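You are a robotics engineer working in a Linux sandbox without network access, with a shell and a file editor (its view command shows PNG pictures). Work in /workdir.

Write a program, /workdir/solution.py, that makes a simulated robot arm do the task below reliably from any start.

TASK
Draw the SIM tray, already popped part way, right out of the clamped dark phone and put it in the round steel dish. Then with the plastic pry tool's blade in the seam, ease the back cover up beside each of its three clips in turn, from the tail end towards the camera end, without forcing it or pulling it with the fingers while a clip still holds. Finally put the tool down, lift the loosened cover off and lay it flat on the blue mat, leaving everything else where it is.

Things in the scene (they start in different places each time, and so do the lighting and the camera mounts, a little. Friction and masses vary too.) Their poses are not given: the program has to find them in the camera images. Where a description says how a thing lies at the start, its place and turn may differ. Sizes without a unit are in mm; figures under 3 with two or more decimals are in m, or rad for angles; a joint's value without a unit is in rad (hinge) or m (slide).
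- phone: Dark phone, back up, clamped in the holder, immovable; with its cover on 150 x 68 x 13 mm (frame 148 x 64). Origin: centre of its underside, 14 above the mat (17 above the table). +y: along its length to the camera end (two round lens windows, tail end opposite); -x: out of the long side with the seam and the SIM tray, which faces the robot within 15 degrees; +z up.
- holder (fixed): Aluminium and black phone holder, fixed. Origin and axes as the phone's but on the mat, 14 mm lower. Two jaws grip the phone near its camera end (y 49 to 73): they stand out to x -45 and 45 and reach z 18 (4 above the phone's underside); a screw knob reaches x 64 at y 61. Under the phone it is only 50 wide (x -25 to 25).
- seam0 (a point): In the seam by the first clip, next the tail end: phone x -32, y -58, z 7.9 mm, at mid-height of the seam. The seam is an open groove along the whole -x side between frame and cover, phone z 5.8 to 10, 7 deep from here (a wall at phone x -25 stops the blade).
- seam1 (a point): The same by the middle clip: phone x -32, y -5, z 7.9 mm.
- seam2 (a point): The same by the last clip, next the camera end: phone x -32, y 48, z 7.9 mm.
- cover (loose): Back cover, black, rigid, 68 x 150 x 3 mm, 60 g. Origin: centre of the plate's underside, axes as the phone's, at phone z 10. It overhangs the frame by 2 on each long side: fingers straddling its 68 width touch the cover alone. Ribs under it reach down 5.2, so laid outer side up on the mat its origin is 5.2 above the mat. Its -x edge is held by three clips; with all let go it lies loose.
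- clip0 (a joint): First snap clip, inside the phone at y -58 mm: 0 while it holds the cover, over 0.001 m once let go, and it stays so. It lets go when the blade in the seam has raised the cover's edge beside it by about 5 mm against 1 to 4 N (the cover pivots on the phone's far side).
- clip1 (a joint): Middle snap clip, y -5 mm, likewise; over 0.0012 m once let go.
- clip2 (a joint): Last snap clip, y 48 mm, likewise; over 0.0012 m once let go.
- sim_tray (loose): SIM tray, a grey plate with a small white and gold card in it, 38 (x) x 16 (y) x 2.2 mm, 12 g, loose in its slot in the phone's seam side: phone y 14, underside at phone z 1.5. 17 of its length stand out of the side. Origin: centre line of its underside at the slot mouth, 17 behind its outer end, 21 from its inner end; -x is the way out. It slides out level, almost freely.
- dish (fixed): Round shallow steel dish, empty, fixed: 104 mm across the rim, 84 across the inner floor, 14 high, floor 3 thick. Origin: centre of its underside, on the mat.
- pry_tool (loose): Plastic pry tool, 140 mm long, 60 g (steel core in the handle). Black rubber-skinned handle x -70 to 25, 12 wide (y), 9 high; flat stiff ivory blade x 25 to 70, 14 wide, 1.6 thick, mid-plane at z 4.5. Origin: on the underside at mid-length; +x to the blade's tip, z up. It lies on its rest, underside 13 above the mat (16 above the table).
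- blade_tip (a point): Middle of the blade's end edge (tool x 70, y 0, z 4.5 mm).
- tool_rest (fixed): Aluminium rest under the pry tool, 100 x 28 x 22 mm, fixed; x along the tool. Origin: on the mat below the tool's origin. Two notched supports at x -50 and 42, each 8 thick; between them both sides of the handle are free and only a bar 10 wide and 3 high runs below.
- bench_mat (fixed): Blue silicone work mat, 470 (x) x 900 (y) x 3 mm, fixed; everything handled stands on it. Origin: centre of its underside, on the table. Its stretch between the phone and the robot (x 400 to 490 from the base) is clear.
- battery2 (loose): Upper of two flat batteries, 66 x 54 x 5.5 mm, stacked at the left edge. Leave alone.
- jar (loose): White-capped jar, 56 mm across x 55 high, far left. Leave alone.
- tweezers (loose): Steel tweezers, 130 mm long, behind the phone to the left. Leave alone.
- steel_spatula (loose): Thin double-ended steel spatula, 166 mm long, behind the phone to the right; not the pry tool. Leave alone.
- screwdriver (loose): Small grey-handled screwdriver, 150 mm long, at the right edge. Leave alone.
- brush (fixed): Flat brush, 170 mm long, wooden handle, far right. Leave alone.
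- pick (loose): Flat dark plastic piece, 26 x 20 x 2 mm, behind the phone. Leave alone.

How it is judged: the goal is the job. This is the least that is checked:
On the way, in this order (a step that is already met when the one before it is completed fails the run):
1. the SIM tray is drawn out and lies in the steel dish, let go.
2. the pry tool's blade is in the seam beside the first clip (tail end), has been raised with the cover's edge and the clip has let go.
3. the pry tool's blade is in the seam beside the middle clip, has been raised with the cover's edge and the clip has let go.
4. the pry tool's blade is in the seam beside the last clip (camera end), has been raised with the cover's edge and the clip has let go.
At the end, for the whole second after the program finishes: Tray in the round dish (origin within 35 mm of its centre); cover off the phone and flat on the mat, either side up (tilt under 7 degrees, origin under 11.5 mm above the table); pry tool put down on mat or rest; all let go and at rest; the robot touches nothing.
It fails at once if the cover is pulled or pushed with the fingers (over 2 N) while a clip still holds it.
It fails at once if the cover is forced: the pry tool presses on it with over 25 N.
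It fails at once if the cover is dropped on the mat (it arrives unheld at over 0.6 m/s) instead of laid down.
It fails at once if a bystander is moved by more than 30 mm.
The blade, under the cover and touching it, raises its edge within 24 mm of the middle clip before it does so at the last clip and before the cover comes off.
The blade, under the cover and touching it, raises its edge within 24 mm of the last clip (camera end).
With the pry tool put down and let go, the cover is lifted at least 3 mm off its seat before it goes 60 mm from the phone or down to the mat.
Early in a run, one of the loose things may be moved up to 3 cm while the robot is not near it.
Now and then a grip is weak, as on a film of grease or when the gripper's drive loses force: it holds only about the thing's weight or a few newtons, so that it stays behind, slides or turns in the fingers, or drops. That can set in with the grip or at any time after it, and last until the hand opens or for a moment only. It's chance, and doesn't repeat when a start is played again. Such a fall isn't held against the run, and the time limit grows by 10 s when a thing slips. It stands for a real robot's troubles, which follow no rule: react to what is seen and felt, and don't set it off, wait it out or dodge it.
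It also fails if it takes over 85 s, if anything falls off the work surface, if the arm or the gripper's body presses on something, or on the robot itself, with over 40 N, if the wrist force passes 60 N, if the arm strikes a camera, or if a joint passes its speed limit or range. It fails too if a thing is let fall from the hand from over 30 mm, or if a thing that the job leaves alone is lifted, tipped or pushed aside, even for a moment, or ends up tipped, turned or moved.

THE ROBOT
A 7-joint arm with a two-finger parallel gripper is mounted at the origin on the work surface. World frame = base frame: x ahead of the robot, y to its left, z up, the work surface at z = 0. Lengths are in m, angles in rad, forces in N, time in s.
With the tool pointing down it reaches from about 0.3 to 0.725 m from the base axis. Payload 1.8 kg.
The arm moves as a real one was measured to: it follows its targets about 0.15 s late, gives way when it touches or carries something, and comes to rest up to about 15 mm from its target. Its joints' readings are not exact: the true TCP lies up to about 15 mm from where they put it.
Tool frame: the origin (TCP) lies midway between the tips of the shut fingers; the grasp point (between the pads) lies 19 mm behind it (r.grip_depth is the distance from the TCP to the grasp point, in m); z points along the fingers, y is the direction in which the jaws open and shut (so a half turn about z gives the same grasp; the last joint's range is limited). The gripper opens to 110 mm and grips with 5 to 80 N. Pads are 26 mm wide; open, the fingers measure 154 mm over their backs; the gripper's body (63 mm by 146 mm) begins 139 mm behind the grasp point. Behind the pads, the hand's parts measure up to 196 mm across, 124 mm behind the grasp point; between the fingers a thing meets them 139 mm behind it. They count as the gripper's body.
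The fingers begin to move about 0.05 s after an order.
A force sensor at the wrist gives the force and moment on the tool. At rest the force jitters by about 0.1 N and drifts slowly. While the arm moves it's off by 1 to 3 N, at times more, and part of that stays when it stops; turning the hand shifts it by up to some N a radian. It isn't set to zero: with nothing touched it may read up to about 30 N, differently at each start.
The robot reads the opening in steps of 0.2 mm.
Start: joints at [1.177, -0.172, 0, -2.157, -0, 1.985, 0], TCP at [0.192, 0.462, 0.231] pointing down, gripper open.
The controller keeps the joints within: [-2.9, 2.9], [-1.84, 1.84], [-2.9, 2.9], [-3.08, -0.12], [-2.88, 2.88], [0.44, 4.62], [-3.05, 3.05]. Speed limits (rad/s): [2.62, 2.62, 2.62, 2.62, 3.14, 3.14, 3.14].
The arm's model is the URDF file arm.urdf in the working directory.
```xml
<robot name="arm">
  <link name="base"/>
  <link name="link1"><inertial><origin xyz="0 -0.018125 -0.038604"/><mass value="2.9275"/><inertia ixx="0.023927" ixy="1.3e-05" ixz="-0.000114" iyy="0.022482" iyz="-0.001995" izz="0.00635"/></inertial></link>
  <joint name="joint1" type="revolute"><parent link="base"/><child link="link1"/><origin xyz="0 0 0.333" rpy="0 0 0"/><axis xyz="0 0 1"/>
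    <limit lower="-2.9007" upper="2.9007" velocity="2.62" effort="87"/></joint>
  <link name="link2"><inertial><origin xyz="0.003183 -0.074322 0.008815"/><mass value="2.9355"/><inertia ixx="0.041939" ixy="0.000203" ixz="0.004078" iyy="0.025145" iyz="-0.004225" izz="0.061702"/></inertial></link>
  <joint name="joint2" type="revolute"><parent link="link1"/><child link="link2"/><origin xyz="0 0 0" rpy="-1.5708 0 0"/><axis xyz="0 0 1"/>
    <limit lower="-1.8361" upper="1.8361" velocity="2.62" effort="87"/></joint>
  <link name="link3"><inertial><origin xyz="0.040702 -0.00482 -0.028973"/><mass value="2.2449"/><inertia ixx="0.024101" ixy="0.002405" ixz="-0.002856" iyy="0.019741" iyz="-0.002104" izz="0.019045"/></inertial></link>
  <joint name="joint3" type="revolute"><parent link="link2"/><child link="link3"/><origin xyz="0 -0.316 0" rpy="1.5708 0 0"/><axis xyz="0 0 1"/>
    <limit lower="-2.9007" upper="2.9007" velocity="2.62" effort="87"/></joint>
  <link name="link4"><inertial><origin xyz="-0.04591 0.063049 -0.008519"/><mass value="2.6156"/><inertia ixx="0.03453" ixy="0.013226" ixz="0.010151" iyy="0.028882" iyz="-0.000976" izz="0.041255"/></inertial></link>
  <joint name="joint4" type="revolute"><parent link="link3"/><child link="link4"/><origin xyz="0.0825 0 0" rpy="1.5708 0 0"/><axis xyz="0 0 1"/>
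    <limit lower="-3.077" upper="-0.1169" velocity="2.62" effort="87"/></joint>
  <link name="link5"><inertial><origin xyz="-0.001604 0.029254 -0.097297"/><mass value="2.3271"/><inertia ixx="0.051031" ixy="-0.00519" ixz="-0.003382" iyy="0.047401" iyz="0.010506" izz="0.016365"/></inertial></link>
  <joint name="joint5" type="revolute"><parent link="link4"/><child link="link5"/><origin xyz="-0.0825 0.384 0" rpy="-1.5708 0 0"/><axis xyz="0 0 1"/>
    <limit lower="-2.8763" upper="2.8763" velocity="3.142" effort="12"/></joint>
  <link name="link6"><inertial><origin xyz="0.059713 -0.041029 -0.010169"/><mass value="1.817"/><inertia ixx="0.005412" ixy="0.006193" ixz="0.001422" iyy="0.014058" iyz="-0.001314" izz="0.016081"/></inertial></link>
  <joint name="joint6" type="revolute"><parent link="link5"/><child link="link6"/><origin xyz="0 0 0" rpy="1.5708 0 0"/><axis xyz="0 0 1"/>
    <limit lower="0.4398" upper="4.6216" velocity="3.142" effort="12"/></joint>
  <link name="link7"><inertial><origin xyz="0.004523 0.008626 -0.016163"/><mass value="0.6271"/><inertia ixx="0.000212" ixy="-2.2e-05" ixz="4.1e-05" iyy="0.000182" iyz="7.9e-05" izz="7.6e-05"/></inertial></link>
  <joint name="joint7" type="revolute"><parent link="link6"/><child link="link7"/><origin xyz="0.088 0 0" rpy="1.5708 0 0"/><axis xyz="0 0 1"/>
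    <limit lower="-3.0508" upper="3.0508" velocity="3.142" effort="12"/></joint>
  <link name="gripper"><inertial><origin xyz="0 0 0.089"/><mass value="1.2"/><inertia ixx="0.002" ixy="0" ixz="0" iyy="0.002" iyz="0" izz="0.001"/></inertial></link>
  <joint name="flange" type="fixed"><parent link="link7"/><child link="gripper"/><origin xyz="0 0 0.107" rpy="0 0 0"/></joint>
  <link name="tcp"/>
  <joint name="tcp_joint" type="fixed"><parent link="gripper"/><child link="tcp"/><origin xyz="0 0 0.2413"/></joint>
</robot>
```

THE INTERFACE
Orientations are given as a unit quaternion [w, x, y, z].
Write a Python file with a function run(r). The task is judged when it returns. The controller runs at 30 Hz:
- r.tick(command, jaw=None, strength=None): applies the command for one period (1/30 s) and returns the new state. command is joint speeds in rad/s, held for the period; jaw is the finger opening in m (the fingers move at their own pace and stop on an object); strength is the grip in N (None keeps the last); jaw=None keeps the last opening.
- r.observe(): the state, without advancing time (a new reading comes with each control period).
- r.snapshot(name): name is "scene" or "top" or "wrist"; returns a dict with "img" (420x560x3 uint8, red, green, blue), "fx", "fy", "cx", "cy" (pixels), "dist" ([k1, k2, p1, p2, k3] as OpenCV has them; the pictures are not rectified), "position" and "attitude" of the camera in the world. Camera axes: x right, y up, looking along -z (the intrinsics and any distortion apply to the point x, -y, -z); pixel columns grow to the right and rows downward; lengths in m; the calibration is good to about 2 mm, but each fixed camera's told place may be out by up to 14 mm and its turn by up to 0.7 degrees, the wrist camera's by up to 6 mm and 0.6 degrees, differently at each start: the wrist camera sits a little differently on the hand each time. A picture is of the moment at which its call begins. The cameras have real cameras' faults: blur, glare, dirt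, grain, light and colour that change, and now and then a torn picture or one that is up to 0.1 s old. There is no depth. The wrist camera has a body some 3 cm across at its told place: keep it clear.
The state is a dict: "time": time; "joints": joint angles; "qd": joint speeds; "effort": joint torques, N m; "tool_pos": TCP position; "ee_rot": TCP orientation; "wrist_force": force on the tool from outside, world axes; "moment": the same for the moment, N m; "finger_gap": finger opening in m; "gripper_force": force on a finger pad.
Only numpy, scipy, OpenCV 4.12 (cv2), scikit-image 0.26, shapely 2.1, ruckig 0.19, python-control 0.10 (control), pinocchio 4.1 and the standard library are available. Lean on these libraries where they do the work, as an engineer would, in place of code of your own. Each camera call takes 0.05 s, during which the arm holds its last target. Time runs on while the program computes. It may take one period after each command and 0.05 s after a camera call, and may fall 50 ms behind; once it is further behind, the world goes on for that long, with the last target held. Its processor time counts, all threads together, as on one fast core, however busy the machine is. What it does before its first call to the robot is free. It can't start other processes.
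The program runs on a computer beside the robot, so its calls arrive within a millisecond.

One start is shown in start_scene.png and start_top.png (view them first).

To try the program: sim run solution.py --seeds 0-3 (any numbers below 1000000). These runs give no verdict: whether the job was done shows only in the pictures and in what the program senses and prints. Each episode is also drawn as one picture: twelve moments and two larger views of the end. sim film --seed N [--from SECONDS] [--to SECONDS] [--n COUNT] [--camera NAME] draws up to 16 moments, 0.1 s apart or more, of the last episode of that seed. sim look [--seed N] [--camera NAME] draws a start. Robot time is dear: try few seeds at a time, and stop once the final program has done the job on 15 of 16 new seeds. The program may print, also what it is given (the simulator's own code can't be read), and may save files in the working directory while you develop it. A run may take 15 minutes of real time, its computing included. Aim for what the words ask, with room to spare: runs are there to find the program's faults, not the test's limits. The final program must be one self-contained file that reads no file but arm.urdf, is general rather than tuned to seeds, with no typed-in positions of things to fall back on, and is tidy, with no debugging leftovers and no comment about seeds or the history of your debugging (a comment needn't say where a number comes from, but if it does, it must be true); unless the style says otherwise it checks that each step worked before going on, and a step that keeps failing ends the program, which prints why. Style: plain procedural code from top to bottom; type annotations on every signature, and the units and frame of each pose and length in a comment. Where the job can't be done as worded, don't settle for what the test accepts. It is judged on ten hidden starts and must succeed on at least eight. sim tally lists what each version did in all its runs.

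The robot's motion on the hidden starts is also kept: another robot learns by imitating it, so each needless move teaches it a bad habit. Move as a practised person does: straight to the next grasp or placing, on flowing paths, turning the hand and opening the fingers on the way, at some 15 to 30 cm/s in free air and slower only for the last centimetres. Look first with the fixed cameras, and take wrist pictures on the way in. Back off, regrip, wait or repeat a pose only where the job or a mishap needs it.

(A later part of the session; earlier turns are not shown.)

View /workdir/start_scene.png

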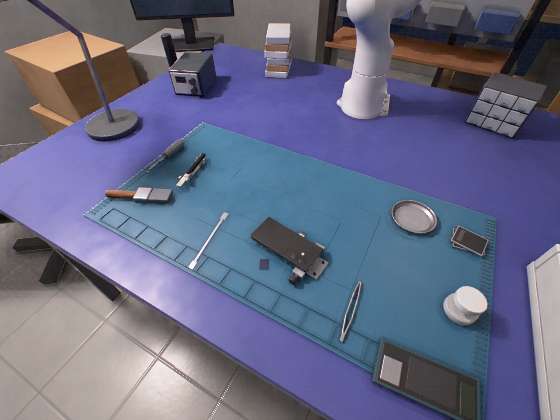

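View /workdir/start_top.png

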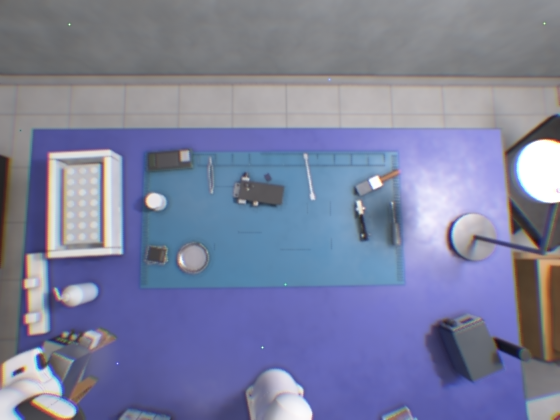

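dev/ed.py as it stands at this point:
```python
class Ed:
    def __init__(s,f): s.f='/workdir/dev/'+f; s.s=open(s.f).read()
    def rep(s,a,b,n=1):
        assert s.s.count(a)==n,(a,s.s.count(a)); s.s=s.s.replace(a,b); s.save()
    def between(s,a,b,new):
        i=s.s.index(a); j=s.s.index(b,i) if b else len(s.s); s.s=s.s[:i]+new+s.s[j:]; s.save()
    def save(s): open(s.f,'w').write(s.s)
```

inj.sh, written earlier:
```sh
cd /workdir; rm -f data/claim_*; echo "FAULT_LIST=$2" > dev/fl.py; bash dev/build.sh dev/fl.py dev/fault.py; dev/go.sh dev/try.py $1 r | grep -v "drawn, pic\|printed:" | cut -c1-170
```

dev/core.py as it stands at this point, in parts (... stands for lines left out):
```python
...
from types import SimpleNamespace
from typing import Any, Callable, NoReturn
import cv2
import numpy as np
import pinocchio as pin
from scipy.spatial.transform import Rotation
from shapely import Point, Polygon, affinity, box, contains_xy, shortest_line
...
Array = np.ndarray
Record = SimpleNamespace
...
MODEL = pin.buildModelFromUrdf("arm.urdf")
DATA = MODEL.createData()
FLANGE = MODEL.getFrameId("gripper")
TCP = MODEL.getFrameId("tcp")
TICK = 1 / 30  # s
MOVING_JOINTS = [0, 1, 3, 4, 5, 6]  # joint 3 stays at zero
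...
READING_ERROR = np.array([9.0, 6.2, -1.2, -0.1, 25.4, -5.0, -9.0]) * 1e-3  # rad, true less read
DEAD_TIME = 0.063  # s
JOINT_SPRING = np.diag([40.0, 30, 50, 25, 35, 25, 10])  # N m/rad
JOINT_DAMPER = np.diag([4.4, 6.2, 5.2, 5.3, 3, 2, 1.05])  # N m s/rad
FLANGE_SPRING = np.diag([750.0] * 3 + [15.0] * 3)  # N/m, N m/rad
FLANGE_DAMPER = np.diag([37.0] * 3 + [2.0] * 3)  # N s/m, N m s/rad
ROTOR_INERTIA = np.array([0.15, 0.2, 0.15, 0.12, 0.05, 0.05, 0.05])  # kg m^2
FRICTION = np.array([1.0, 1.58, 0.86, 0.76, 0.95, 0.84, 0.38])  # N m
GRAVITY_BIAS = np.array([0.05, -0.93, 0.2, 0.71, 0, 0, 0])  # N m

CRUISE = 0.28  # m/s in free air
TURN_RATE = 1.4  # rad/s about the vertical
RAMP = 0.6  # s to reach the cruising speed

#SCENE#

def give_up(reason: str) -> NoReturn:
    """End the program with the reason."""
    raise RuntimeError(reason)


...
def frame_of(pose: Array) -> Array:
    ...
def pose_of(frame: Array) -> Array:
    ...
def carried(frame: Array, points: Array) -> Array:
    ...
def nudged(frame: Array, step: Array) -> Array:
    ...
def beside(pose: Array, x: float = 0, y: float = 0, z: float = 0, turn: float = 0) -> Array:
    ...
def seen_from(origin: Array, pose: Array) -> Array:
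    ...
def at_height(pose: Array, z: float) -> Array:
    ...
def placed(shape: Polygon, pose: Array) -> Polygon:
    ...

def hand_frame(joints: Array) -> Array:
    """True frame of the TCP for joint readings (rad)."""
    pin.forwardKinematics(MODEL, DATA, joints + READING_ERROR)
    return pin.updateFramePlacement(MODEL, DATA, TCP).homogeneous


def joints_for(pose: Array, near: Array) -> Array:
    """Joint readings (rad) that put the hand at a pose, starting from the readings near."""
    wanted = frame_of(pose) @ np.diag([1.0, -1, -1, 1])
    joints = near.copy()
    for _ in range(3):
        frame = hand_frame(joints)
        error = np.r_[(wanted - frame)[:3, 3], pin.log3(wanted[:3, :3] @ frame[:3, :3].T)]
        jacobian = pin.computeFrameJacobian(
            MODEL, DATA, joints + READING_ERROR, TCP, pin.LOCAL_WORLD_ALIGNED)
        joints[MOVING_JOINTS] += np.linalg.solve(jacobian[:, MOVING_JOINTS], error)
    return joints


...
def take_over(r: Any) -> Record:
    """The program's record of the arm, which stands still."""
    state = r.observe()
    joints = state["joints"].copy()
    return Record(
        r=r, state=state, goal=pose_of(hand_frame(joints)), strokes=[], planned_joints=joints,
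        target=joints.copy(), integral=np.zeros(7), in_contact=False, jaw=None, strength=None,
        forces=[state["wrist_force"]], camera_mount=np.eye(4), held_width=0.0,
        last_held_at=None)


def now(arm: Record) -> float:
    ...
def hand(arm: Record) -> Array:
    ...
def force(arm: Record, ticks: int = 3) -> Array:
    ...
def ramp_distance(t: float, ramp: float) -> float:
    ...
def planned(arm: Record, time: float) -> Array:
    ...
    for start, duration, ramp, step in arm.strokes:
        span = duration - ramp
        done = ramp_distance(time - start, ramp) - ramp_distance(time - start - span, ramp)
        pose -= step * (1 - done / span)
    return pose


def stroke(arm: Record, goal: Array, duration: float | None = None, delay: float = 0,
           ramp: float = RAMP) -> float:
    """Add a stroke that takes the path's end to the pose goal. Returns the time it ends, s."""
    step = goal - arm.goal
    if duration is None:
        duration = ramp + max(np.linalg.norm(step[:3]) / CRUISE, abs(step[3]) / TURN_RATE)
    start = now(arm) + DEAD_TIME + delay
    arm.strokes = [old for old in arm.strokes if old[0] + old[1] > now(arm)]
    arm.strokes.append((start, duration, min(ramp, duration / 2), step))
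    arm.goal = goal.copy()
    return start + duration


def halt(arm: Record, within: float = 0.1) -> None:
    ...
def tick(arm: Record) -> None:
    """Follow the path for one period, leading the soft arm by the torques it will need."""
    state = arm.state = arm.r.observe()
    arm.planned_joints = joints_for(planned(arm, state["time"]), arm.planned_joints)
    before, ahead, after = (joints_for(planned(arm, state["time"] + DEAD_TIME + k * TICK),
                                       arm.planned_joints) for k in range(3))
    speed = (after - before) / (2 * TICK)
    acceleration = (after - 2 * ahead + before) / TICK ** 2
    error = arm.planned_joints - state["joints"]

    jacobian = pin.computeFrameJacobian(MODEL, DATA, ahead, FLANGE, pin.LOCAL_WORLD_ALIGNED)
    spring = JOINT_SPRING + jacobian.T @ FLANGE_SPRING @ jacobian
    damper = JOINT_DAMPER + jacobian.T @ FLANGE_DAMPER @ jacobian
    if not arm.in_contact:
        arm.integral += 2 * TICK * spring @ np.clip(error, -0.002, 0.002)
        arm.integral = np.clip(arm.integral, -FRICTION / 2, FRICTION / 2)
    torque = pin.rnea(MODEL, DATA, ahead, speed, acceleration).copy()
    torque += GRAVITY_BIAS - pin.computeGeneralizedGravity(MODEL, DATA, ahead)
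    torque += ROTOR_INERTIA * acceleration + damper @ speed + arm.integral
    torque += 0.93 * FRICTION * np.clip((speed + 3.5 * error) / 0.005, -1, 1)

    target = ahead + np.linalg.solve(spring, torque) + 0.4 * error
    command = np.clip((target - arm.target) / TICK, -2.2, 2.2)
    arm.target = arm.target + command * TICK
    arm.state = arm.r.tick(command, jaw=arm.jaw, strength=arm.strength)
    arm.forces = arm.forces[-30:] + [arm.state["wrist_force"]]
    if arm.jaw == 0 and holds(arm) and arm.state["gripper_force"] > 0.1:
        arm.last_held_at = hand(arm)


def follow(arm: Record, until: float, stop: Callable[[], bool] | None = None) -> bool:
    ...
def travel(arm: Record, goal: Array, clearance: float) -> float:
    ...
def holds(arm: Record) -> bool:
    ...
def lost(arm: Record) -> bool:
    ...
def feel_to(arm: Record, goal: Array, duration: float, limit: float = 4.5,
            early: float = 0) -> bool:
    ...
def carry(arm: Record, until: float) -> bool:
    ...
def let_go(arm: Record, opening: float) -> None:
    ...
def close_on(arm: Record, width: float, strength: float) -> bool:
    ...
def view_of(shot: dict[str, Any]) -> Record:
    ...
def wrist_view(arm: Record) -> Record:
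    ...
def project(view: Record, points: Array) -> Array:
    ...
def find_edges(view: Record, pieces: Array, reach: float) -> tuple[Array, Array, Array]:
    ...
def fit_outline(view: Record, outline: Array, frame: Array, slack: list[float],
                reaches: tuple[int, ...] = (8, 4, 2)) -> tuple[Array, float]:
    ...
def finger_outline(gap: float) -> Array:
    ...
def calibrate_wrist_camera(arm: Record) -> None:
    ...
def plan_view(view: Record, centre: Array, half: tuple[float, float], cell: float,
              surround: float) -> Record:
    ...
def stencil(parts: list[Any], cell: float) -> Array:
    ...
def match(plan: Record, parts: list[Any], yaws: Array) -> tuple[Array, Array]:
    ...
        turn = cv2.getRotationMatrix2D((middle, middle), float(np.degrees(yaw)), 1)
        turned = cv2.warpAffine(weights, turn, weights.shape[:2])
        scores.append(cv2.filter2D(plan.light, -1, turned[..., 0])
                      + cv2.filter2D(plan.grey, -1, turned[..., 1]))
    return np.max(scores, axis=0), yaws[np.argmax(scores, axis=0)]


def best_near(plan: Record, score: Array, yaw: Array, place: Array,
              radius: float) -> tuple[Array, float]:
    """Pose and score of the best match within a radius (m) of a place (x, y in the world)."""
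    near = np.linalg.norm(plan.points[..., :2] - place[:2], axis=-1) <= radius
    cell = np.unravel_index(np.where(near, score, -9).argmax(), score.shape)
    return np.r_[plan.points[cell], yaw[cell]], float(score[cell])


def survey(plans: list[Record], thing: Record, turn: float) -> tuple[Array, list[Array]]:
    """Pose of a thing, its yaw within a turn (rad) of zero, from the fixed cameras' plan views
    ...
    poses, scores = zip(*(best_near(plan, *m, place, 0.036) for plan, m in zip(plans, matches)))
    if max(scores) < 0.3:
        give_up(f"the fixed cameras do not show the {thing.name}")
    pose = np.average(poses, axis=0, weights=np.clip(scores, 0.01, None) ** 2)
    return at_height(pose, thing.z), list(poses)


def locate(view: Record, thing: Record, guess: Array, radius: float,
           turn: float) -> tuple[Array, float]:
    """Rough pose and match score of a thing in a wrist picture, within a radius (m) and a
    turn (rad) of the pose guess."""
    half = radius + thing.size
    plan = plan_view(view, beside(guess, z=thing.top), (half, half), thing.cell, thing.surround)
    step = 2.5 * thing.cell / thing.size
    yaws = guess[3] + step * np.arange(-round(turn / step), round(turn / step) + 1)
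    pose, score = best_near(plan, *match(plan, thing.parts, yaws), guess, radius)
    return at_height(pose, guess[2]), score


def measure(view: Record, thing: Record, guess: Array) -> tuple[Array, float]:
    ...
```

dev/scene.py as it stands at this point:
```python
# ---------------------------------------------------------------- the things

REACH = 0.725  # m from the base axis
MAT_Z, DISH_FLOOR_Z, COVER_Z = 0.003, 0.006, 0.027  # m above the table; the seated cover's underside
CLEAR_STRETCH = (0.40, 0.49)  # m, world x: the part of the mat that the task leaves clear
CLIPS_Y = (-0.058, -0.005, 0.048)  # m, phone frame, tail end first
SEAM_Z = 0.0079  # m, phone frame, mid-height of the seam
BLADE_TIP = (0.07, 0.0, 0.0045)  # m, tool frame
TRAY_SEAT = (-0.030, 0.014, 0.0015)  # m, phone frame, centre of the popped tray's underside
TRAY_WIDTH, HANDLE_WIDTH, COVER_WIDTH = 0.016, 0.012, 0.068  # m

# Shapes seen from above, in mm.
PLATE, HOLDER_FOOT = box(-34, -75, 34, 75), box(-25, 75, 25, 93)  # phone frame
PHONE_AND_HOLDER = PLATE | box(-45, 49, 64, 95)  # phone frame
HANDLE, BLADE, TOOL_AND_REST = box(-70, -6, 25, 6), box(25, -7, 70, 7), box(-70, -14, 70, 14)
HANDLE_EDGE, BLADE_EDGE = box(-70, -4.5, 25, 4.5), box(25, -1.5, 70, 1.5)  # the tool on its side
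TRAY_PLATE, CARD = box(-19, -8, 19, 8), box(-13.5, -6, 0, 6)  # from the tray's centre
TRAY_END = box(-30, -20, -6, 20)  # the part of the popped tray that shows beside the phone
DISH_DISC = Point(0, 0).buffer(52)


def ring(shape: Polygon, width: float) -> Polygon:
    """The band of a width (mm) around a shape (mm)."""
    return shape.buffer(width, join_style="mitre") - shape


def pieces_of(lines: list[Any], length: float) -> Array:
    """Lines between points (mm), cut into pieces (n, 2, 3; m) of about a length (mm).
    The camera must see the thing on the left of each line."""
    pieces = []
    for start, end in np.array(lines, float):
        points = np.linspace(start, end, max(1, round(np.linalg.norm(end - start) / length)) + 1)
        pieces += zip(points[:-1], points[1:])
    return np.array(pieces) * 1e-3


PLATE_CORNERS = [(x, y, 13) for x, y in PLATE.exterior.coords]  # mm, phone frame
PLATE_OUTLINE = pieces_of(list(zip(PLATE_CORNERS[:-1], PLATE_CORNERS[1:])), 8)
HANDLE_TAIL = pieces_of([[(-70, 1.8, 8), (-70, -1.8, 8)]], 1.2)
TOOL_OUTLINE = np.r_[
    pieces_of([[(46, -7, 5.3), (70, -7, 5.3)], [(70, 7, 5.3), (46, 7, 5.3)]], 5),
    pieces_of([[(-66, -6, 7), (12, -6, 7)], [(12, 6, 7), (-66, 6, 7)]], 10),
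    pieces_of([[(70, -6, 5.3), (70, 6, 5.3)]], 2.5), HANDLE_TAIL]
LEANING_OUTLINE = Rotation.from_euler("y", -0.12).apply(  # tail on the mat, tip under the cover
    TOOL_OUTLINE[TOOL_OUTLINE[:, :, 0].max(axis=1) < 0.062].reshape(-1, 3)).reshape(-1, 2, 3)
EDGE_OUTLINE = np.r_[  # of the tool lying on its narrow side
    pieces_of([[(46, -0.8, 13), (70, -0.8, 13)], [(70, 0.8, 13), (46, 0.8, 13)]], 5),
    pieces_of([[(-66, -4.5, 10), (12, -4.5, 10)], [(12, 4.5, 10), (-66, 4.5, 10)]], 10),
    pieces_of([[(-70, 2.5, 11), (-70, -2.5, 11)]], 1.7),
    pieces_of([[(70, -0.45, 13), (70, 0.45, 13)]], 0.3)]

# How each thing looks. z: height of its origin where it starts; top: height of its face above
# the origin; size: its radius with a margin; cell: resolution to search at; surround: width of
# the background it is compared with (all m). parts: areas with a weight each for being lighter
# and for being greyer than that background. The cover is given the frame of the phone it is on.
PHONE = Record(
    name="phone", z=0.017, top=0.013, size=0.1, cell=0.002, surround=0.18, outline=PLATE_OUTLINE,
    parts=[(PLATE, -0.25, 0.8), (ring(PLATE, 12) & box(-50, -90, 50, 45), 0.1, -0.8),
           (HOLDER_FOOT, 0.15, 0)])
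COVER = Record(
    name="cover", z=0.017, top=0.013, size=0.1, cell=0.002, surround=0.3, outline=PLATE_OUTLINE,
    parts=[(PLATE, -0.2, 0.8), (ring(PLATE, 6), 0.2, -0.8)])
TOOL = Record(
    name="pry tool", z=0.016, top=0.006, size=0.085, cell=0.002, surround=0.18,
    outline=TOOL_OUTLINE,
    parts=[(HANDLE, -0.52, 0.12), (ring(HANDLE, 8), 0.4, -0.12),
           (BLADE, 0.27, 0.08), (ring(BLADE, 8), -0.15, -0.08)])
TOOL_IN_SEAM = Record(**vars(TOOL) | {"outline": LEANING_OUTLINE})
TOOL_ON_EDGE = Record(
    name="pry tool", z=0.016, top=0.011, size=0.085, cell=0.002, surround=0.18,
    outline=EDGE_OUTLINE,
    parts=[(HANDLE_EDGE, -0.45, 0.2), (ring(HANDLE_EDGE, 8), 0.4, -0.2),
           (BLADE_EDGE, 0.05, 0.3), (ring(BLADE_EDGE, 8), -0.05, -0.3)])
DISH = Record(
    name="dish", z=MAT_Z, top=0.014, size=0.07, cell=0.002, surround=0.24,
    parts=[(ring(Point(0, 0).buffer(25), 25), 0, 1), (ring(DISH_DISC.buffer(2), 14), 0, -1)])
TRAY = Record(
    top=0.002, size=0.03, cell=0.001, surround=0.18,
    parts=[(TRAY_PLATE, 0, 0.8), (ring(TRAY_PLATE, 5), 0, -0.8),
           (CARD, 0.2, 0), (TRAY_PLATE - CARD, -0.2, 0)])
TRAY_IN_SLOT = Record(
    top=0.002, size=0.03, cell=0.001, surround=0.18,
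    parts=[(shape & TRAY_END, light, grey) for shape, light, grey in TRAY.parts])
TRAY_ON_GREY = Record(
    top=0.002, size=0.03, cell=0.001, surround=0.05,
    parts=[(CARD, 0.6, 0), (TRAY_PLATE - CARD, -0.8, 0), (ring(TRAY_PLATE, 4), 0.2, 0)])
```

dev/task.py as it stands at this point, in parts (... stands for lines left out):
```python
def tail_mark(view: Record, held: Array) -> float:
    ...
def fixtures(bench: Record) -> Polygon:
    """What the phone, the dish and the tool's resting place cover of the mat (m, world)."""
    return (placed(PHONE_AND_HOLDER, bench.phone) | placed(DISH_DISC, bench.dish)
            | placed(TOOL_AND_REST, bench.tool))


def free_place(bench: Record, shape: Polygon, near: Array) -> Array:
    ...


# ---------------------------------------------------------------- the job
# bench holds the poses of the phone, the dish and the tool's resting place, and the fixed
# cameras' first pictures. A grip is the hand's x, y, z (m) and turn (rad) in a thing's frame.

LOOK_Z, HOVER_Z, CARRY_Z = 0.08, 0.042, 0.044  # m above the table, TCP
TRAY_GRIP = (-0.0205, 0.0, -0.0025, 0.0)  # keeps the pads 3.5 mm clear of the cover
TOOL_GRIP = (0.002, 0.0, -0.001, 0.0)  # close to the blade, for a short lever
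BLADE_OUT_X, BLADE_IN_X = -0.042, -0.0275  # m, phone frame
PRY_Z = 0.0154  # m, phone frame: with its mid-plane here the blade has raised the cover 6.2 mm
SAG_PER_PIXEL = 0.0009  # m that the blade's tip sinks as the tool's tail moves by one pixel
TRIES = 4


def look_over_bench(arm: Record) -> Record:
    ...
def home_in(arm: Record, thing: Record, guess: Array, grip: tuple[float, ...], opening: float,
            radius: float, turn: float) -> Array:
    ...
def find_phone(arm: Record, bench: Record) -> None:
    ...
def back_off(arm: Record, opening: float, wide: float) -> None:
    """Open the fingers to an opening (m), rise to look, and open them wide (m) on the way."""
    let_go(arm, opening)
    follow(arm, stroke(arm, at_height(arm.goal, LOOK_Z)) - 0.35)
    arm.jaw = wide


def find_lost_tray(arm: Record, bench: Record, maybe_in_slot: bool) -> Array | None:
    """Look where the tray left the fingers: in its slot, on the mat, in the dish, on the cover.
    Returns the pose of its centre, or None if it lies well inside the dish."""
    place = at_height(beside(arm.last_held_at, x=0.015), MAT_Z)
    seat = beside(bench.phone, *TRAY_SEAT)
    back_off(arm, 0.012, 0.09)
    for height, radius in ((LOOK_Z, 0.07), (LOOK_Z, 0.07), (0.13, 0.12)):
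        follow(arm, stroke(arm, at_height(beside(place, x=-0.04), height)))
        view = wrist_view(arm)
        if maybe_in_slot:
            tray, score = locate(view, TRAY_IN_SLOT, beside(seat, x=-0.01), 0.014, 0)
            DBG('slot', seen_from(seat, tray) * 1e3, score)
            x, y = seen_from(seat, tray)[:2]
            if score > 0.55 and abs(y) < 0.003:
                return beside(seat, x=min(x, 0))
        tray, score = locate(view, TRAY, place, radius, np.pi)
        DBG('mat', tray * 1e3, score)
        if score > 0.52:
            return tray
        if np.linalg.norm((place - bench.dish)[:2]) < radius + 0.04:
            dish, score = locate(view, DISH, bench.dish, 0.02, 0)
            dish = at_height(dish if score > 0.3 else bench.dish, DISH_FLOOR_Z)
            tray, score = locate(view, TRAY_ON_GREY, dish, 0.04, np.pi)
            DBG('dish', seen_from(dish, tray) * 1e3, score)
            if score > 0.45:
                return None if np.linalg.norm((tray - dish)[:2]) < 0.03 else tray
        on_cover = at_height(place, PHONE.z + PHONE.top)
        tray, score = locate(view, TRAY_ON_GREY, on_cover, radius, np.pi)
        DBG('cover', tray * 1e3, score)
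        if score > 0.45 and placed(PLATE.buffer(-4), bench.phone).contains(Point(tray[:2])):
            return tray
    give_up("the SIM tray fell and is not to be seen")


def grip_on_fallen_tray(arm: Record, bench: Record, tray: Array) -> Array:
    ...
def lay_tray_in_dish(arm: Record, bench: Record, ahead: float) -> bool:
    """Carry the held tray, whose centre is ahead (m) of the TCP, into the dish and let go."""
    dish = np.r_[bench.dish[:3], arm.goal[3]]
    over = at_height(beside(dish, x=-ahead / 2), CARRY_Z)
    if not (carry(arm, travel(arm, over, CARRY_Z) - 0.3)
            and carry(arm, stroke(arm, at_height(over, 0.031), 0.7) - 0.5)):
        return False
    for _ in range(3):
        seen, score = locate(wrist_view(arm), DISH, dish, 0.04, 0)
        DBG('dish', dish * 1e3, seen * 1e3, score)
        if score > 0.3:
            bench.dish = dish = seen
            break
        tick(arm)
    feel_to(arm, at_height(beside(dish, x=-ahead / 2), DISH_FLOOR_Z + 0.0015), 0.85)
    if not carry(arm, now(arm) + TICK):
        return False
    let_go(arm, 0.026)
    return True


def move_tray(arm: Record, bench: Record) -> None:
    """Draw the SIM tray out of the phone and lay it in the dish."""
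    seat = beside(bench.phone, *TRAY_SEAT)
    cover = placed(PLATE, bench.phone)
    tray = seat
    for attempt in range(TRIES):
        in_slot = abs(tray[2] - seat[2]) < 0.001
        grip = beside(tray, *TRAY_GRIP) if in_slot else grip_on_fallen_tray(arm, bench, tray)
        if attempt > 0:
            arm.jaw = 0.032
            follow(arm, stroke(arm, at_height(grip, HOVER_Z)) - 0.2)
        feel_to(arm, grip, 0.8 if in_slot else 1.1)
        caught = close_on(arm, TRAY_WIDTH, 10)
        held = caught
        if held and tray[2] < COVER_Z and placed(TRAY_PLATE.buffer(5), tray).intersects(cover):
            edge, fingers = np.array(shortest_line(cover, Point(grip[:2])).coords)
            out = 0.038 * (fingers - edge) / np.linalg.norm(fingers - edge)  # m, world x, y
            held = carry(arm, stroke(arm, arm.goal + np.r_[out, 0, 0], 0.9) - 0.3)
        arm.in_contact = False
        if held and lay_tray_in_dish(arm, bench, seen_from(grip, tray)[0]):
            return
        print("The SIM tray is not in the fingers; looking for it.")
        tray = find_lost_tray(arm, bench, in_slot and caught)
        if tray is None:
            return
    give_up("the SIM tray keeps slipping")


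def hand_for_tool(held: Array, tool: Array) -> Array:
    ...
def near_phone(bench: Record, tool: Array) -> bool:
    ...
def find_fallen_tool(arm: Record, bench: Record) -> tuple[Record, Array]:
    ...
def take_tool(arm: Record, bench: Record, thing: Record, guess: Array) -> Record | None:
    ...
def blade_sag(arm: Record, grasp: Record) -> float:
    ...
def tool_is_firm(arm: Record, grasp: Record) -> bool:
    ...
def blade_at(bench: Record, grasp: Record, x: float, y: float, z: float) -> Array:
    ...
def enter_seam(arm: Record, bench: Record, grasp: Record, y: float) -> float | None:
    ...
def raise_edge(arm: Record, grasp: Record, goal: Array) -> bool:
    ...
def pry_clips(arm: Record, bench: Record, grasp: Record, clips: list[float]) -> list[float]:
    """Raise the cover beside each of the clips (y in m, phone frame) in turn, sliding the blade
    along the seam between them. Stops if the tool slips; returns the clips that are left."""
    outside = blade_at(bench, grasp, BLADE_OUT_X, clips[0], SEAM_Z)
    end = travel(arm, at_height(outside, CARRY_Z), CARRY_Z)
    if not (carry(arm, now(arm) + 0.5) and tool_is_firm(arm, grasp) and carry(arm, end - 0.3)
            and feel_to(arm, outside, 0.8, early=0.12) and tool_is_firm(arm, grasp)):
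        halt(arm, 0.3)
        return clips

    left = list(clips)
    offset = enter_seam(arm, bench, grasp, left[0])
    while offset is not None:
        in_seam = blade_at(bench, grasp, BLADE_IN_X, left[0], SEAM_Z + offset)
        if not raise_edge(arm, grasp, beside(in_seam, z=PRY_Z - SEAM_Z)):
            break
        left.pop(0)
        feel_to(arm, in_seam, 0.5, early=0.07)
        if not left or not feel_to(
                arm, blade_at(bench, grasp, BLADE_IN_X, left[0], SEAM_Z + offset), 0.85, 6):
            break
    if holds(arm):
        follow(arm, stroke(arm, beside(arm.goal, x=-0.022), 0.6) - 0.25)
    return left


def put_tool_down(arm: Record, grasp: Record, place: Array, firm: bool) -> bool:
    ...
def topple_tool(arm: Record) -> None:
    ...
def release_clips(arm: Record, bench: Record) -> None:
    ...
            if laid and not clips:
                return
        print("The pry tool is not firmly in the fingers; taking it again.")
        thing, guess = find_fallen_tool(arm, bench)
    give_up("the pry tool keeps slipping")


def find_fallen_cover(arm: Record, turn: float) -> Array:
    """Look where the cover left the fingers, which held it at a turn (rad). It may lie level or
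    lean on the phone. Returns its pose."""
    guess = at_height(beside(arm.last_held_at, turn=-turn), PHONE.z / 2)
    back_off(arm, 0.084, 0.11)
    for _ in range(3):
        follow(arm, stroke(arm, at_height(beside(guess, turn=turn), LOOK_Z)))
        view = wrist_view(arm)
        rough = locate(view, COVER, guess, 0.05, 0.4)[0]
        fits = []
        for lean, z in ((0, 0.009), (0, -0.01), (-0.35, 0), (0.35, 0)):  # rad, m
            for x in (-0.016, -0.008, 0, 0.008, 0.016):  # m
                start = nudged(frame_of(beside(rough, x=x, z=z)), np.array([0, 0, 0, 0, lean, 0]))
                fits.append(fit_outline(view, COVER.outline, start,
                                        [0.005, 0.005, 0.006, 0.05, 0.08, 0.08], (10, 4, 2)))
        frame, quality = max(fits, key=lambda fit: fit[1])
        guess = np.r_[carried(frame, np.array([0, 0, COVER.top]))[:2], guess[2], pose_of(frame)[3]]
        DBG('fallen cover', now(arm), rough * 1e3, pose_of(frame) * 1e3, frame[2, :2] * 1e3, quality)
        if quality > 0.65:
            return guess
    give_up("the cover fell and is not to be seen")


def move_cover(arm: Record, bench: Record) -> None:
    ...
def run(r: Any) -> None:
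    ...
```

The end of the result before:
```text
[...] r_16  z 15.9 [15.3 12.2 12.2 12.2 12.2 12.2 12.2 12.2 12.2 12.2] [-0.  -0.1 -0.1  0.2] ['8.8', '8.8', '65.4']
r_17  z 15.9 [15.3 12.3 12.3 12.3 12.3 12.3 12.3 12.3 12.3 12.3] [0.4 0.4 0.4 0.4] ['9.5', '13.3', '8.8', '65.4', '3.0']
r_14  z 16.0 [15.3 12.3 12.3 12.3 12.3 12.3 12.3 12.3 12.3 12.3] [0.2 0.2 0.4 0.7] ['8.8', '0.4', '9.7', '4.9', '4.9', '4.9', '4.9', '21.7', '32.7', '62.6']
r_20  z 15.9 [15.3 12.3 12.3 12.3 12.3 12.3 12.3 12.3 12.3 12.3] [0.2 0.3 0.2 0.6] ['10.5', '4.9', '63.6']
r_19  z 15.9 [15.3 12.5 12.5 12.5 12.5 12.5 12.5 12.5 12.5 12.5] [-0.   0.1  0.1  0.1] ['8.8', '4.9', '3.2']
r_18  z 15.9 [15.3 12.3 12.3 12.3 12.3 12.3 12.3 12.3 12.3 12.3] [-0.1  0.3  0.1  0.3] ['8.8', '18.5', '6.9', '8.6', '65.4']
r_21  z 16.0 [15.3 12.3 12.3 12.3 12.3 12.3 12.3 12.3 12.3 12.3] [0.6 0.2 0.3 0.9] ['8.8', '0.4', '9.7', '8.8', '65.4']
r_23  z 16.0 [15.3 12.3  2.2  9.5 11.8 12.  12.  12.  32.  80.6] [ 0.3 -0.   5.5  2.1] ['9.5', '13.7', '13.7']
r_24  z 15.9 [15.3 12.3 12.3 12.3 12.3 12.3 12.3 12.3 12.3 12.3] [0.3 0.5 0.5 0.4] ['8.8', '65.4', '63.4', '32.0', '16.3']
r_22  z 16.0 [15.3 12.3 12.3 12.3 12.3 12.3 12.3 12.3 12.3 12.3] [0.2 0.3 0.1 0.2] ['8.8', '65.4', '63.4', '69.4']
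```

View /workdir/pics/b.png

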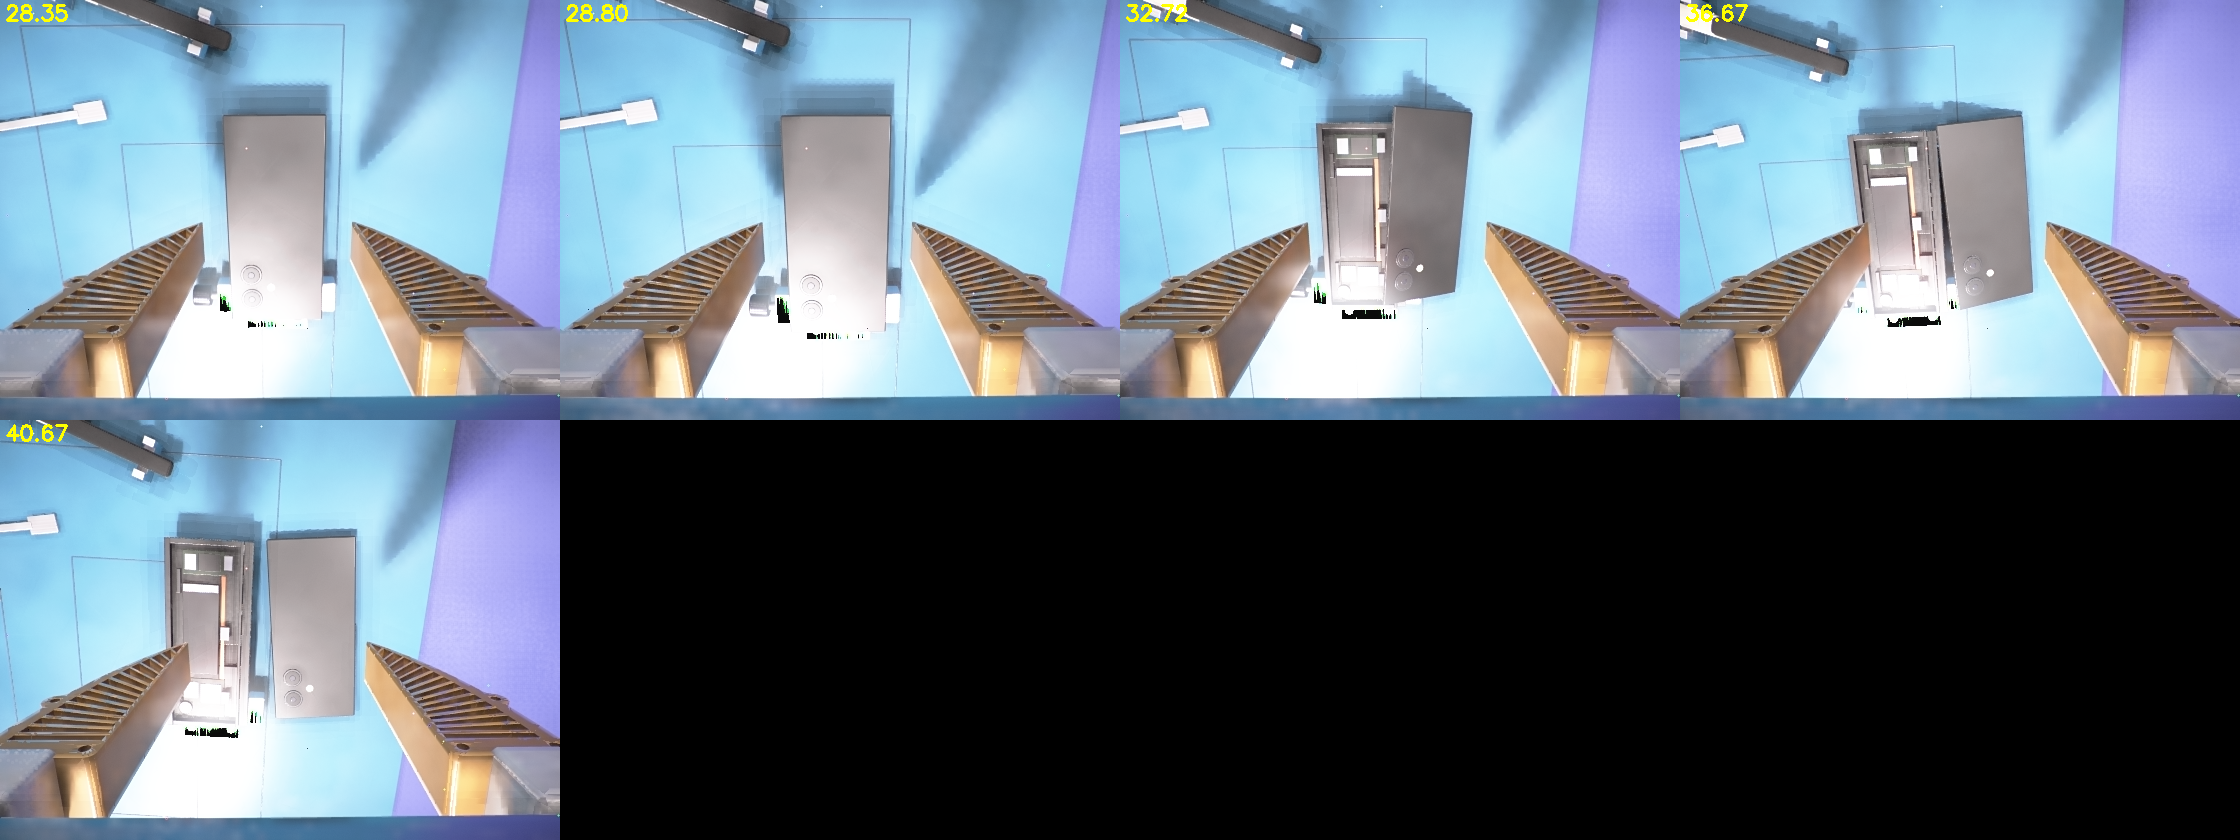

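```bash
cd /workdir/dev; python - <<'E'
from ed import Ed
c=Ed('core.py')
c.rep('''def joints_for(pose: Array, near: Array) -> Array:
    """Joint readings (rad) that put the hand at a pose, starting from the readings near."""
    wanted = frame_of(pose) @ np.diag([1.0, -1, -1, 1])
''','''def joints_for(wanted: Array, near: Array) -> Array:
    """Joint readings (rad) that give the TCP the frame wanted, starting from the readings near."""
''')
c.rep('''        last_held_at=None)''','''        last_held_at=None, lean=(0.0, 0.0, 0.0))''')
c.rep('''def stroke(''','''def planned_frame(arm: Record, time: float) -> Array:
    """Planned frame of the TCP at a time (s)."""
    start, before, after = arm.lean
    share = min(max((time - start) / LEAN_TIME, 0.0), 1.0)
    lean = before + (after - before) * share ** 2 * (3 - 2 * share)
    return nudged(frame_of(planned(arm, time)), np.array([0, 0, 0, np.pi + lean, 0, 0]))


def lean_to(arm: Record, lean: float, delay: float = 0) -> None:
    """Plan to tilt the hand about its x axis to a lean (rad), starting after a delay (s)."""
    arm.lean = (now(arm) + DEAD_TIME + delay, arm.lean[2], lean)


def stroke(''')
c.rep('joints_for(planned(arm, state["time"]), ','joints_for(planned_frame(arm, state["time"]), ')
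c.rep('joints_for(planned(arm, state["time"] + DEAD','joints_for(planned_frame(arm, state["time"] + DEAD')
c.rep('''RAMP = 0.6  # s to reach the cruising speed
''','''RAMP = 0.6  # s to reach the cruising speed
LEAN_TIME = 1.0  # s to tilt the hand
''')
c.rep('''def best_near(plan: Record, score: Array, yaw: Array, place: Array,
              radius: float) -> tuple[Array, float]:
    """Pose and score of the best match within a radius (m) of a place (x, y in the world)."""
    near = np.linalg.norm(plan.points[..., :2] - place[:2], axis=-1) <= radius
''','''def best_near(plan: Record, score: Array, yaw: Array, place: Array, radius: float,
              avoid: Polygon | None = None) -> tuple[Array, float]:
    """Pose and score of the best match within a radius (m) of a place (x, y in the world) and
    outside the area avoid (m, world)."""
    near = np.linalg.norm(plan.points[..., :2] - place[:2], axis=-1) <= radius
    if avoid is not None:
        near &= ~contains_xy(avoid, plan.points[..., 0], plan.points[..., 1])
''')
c.rep('''def locate(view: Record, thing: Record, guess: Array, radius: float,
           turn: float) -> tuple[Array, float]:
    """Rough pose and match score of a thing in a wrist picture, within a radius (m) and a
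    turn (rad) of the pose guess."""''','''def locate(view: Record, thing: Record, guess: Array, radius: float, turn: float,
           avoid: Polygon | None = None) -> tuple[Array, float]:
    """Rough pose and match score of a thing in a wrist picture, within a radius (m) and a
    turn (rad) of the pose guess and outside the area avoid (m, world)."""''')
c.rep("thing.parts, yaws), guess, radius)","thing.parts, yaws), guess, radius, avoid)")
s=Ed('scene.py')
s.rep('''PHONE_AND_HOLDER = PLATE | box(-45, 49, 64, 95)  # phone frame
''','''HOLDER = box(-45, 49, 64, 95)  # phone frame: the jaws, the knob and the foot
''')
t=Ed('task.py')
t.rep("placed(PHONE_AND_HOLDER, bench.phone)","placed(PLATE | HOLDER, bench.phone)")
t.rep("TRAY_GRIP = (-0.0205, 0.0, -0.0025, 0.0)","TRAY_GRIP = (-0.0205, 0.0, -0.005, 0.0)")
t.rep("close_on(arm, TRAY_WIDTH, 10)","close_on(arm, TRAY_WIDTH, 7)")
t.rep("DISH_FLOOR_Z + 0.0015","DISH_FLOOR_Z + 0.0012")
t.rep('''def find_lost_tray(arm: Record, bench: Record, maybe_in_slot: bool) -> Array | None:
    """Look where the tray left the fingers: in its slot, on the mat, in the dish, on the cover.
    Returns the pose of its centre, or None if it lies well inside the dish."""''','''def find_lost_tray(arm: Record, bench: Record, likely_in_slot: bool) -> Array | None:
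    """Look where the tray left the fingers: in its slot, on the mat, in the dish, on the cover.
    Returns the pose of its centre, or None if it lies well inside the dish."""''')
t.rep('''    back_off(arm, 0.012, 0.09)
    for height, radius in ((LOOK_Z, 0.07), (LOOK_Z, 0.07), (0.13, 0.12)):''','''    holder = placed(HOLDER.buffer(5) | affinity.translate(HOLDER, 20), bench.phone)
    back_off(arm, 0.026, 0.09)
    for look, (height, radius) in enumerate(((LOOK_Z, 0.07), (LOOK_Z, 0.07), (0.13, 0.12))):''')
t.rep("        if maybe_in_slot:\n","        if likely_in_slot or look > 0:\n")
t.rep("locate(view, TRAY, place, radius, np.pi)","locate(view, TRAY, place, radius, np.pi, holder)")
t.rep("held = carry(arm, stroke(arm, arm.goal + np.r_[out, 0, 0], 0.9) - 0.3)","held = feel_to(arm, arm.goal + np.r_[out, 0, 0], 0.9, 8, early=0.3)")
t.between('def find_fallen_cover(','def run(','''def find_fallen_cover(arm: Record, turn: float) -> tuple[Array, float]:
    """Look where the cover left the fingers, which held it at a turn (rad). Returns its pose and
    how it leans (rad) about the hand's x axis."""
    guess = at_height(beside(arm.last_held_at, turn=-turn), PHONE.z / 2)
    back_off(arm, 0.084, 0.11)
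    for _ in range(3):
        follow(arm, stroke(arm, at_height(beside(guess, turn=turn), LOOK_Z)) + 0.2)
        view = wrist_view(arm)
        rough = locate(view, COVER, guess, 0.05, 0.4)[0]
        fits = []
        for lean, z in ((0, 0.009), (0, -0.01), (-0.35, 0), (0.35, 0)):  # rad, m
            for x in (-0.016, -0.008, 0, 0.008, 0.016):  # m
                start = nudged(frame_of(beside(rough, x=x, z=z)), np.array([0, 0, 0, 0, lean, 0]))
                fits.append(fit_outline(view, COVER.outline, start,
                                        [0.005, 0.005, 0.006, 0.05, 0.08, 0.08], (10, 4, 2)))
        frame, quality = max(fits, key=lambda fit: fit[1])
        guess = np.r_[carried(frame, np.array(COVER_GRIP))[:2], guess[2], pose_of(frame)[3]]
        DBG('fallen cover', now(arm), rough * 1e3, pose_of(frame) * 1e3, frame[2, :2] * 1e3, quality)
        if quality > 0.65:
            return guess, float(np.arcsin(-np.sign(turn) * frame[2, 0]))
    give_up("the cover fell and is not to be seen")


def reach_for_fallen_cover(arm: Record, bench: Record, cover: Array, lean: float,
                           turn: float) -> None:
    """Bring the open fingers down around the cover at a pose, the hand at a turn (rad) to it. It
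    lies on the phone or on the mat, or leans (rad) from one to the other."""
    leans = abs(lean) > 0.15
    if leans:
        z = MAT_Z + COVER_WIDTH / 2 * np.sin(abs(lean))
    elif placed(PLATE, bench.phone).contains(Point(cover[:2])):
        unseated = np.linalg.norm((cover - bench.phone)[:2]) > 0.005
        z = PHONE.z + COVER_GRIP[2] + 0.003 * unseated
    else:
        z = LAID_COVER_Z + COVER_GRIP[2]
    goal = at_height(beside(cover, turn=turn), z)
    arm.jaw = 0.082 if leans else 0.092
    lean_to(arm, lean * leans)
    follow(arm, stroke(arm, at_height(goal, HOVER_Z + 0.012), 1.0) - 0.2)
    feel_to(arm, goal, 1.4)
    if leans:
        stroke(arm, goal, 0.3)


def move_cover(arm: Record, bench: Record) -> None:
    """Lift the loose cover off the phone and lay it on the mat."""
    turn = np.pi / 2 * (1 if arm.goal[3] > bench.phone[3] else -1)
    grip = (*COVER_GRIP, turn)
    place = at_height(free_place(bench, PLATE | box(-45, -15, 45, 15), bench.phone), LAID_COVER_Z)
    DBG('place', place * 1e3)
    cover = home_in(arm, COVER, bench.phone, grip, 0.092, 0.012, 0.1)
    feel_to(arm, beside(at_height(cover, PHONE.z), *grip), 0.7)
    for _ in range(TRIES):
        held = close_on(arm, COVER_WIDTH, 12)
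        DBG('cover gap', arm.state['finger_gap'], (hand(arm) - arm.goal) * 1e3)
        arm.in_contact = False
        lean_to(arm, 0, delay=0.3)
        goal = beside(place, *grip)
        if held and carry(arm, travel(arm, at_height(goal, CARRY_Z), CARRY_Z) - 0.3):
            feel_to(arm, goal, 1.1)
        if held and holds(arm):
            let_go(arm, 0.084)
            follow(arm, stroke(arm, at_height(arm.goal, LOOK_Z - 0.015)))
            cover, quality = measure(wrist_view(arm), COVER, place)
            DBG('laid', cover * 1e3, quality)
            if quality > 0.6:
                return
        print("The cover is not where it was to be laid; looking for it.")
        cover, lean = find_fallen_cover(arm, turn)
        if abs(lean) < 0.12 and placed(PLATE.buffer(-2), cover).disjoint(fixtures(bench)):
            return
        reach_for_fallen_cover(arm, bench, cover, lean, turn)
    give_up("the cover keeps slipping")


''')
t.rep('''BLADE_OUT_X,''','''COVER_GRIP = (0.0, 0.0, 0.0065)  # the fingertips reach 3.5 mm below the plate
LAID_COVER_Z = MAT_Z + 0.0052 - 0.01  # m above the table: the cover's frame, ribs on the mat
BLADE_OUT_X,''')
E
cd ..; bash dev/inj.sh 23-24 "[[(20,0.95,0.15,0.070)],[(20,1.0,0.15,0.070)]]" | grep -v "sag\|pry tool [0-9]"
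```

```text
seed 23: ran (29.06 s, 0.16 s of it while the program computed)
  peaks (forces smoothed over 0.04 s; joint_speed as a share of its limit): {'wrist_N': 1.96, 'joint_speed': 0.24}
    FAULTS [(20, 0.95, 0.15, 0.07)]
    phone 2.6917 off [  8.   8.   0. -50.] found [ 579.7   48.    16.3 -187.1] 0.74
    phone 3.2417 off [  7.    7.1  -0.7 -47.1] found [ 579.7   48.3   17.2 -195.5] 0.76
    dish [ 563.   274.2    3.  -195.5] [ 557.   272.2    3.  -195.5] 0.6665
    held [-2.1  0.   1.   0. ] -0.9407 True 0.0088
    Traceback (most recent call last):
      File "/workdir/dev/try.py", line 1145, in run
        try: _run(w)
             ~~~~^^^
      File "/workdir/dev/try.py", line 1123, in run
        move_cover(arm, bench)
        ~~~~~~~~~~^^^^^^^^^^^^
      File "/workdir/dev/try.py", line 1085, in move_cover
        grip = (*COVER_GRIP, turn)
                 ^^^^^^^^^^
    NameError: name 'COVER_GRIP' is not defined
    
seed 24: ran (35.54 s, 0.38 s of it while the program computed)
  peaks (forces smoothed over 0.04 s; joint_speed as a share of its limit): {'wrist_N': 6.82, 'joint_speed': 0.4}
    FAULTS [(20, 1.0, 0.15, 0.07)]
    phone 2.825 off [ 10. -10.   0.   0.] found [514.3 -63.1  14.1  13.7] 0.76
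    phone 3.3417 off [ 9.1 -9.9 -2.9 13.7] found [513.8 -61.9  15.4  12.2] 0.83
    dish [483.5 192.7   3.   12.2] [477.5 194.7   3.   12.2] 0.6465
    held [-1.5  0.   1.   0. ] 0.6335 True 0.0069
    blocked 15.0417 [-0.2 -0.1 -8.  -1. ] [-1.2  0.8  6.1]
    The pry tool is not firmly in the fingers; taking it again.
    fallen 17.0083 0.7846 1.0 [ 610.3 -206.2   15.7 -344.4]
    fallen 17.1417 0.5058 0.4375 [ 610.4 -204.8   11.9 -336. ]
    held [-2.2  0.   1.   0. ] 0.5656 True 0.0049
    Traceback (most recent call last):
      File "/workdir/dev/try.py", line 1145, in run
        try: _run(w)
             ~~~~^^^
      File "/workdir/dev/try.py", line 1123, in run
        move_cover(arm, bench)
        ~~~~~~~~~~^^^^^^^^^^^^
      File "/workdir/dev/try.py", line 1085, in move_cover
        grip = (*COVER_GRIP, turn)
                 ^^^^^^^^^^
    NameError: name 'COVER_GRIP' is not defined
    
2 run
Traceback (most recent call last):
  File "<stdin>", line 147, in <module>
  File "/workdir/dev/ed.py", line 4, in rep
    assert s.s.count(a)==n,(a,s.s.count(a)); s.s=s.s.replace(a,b); s.save()
           ^^^^^^^^^^^^^^^
AssertionError: ('BLADE_OUT_X,', 2)
```

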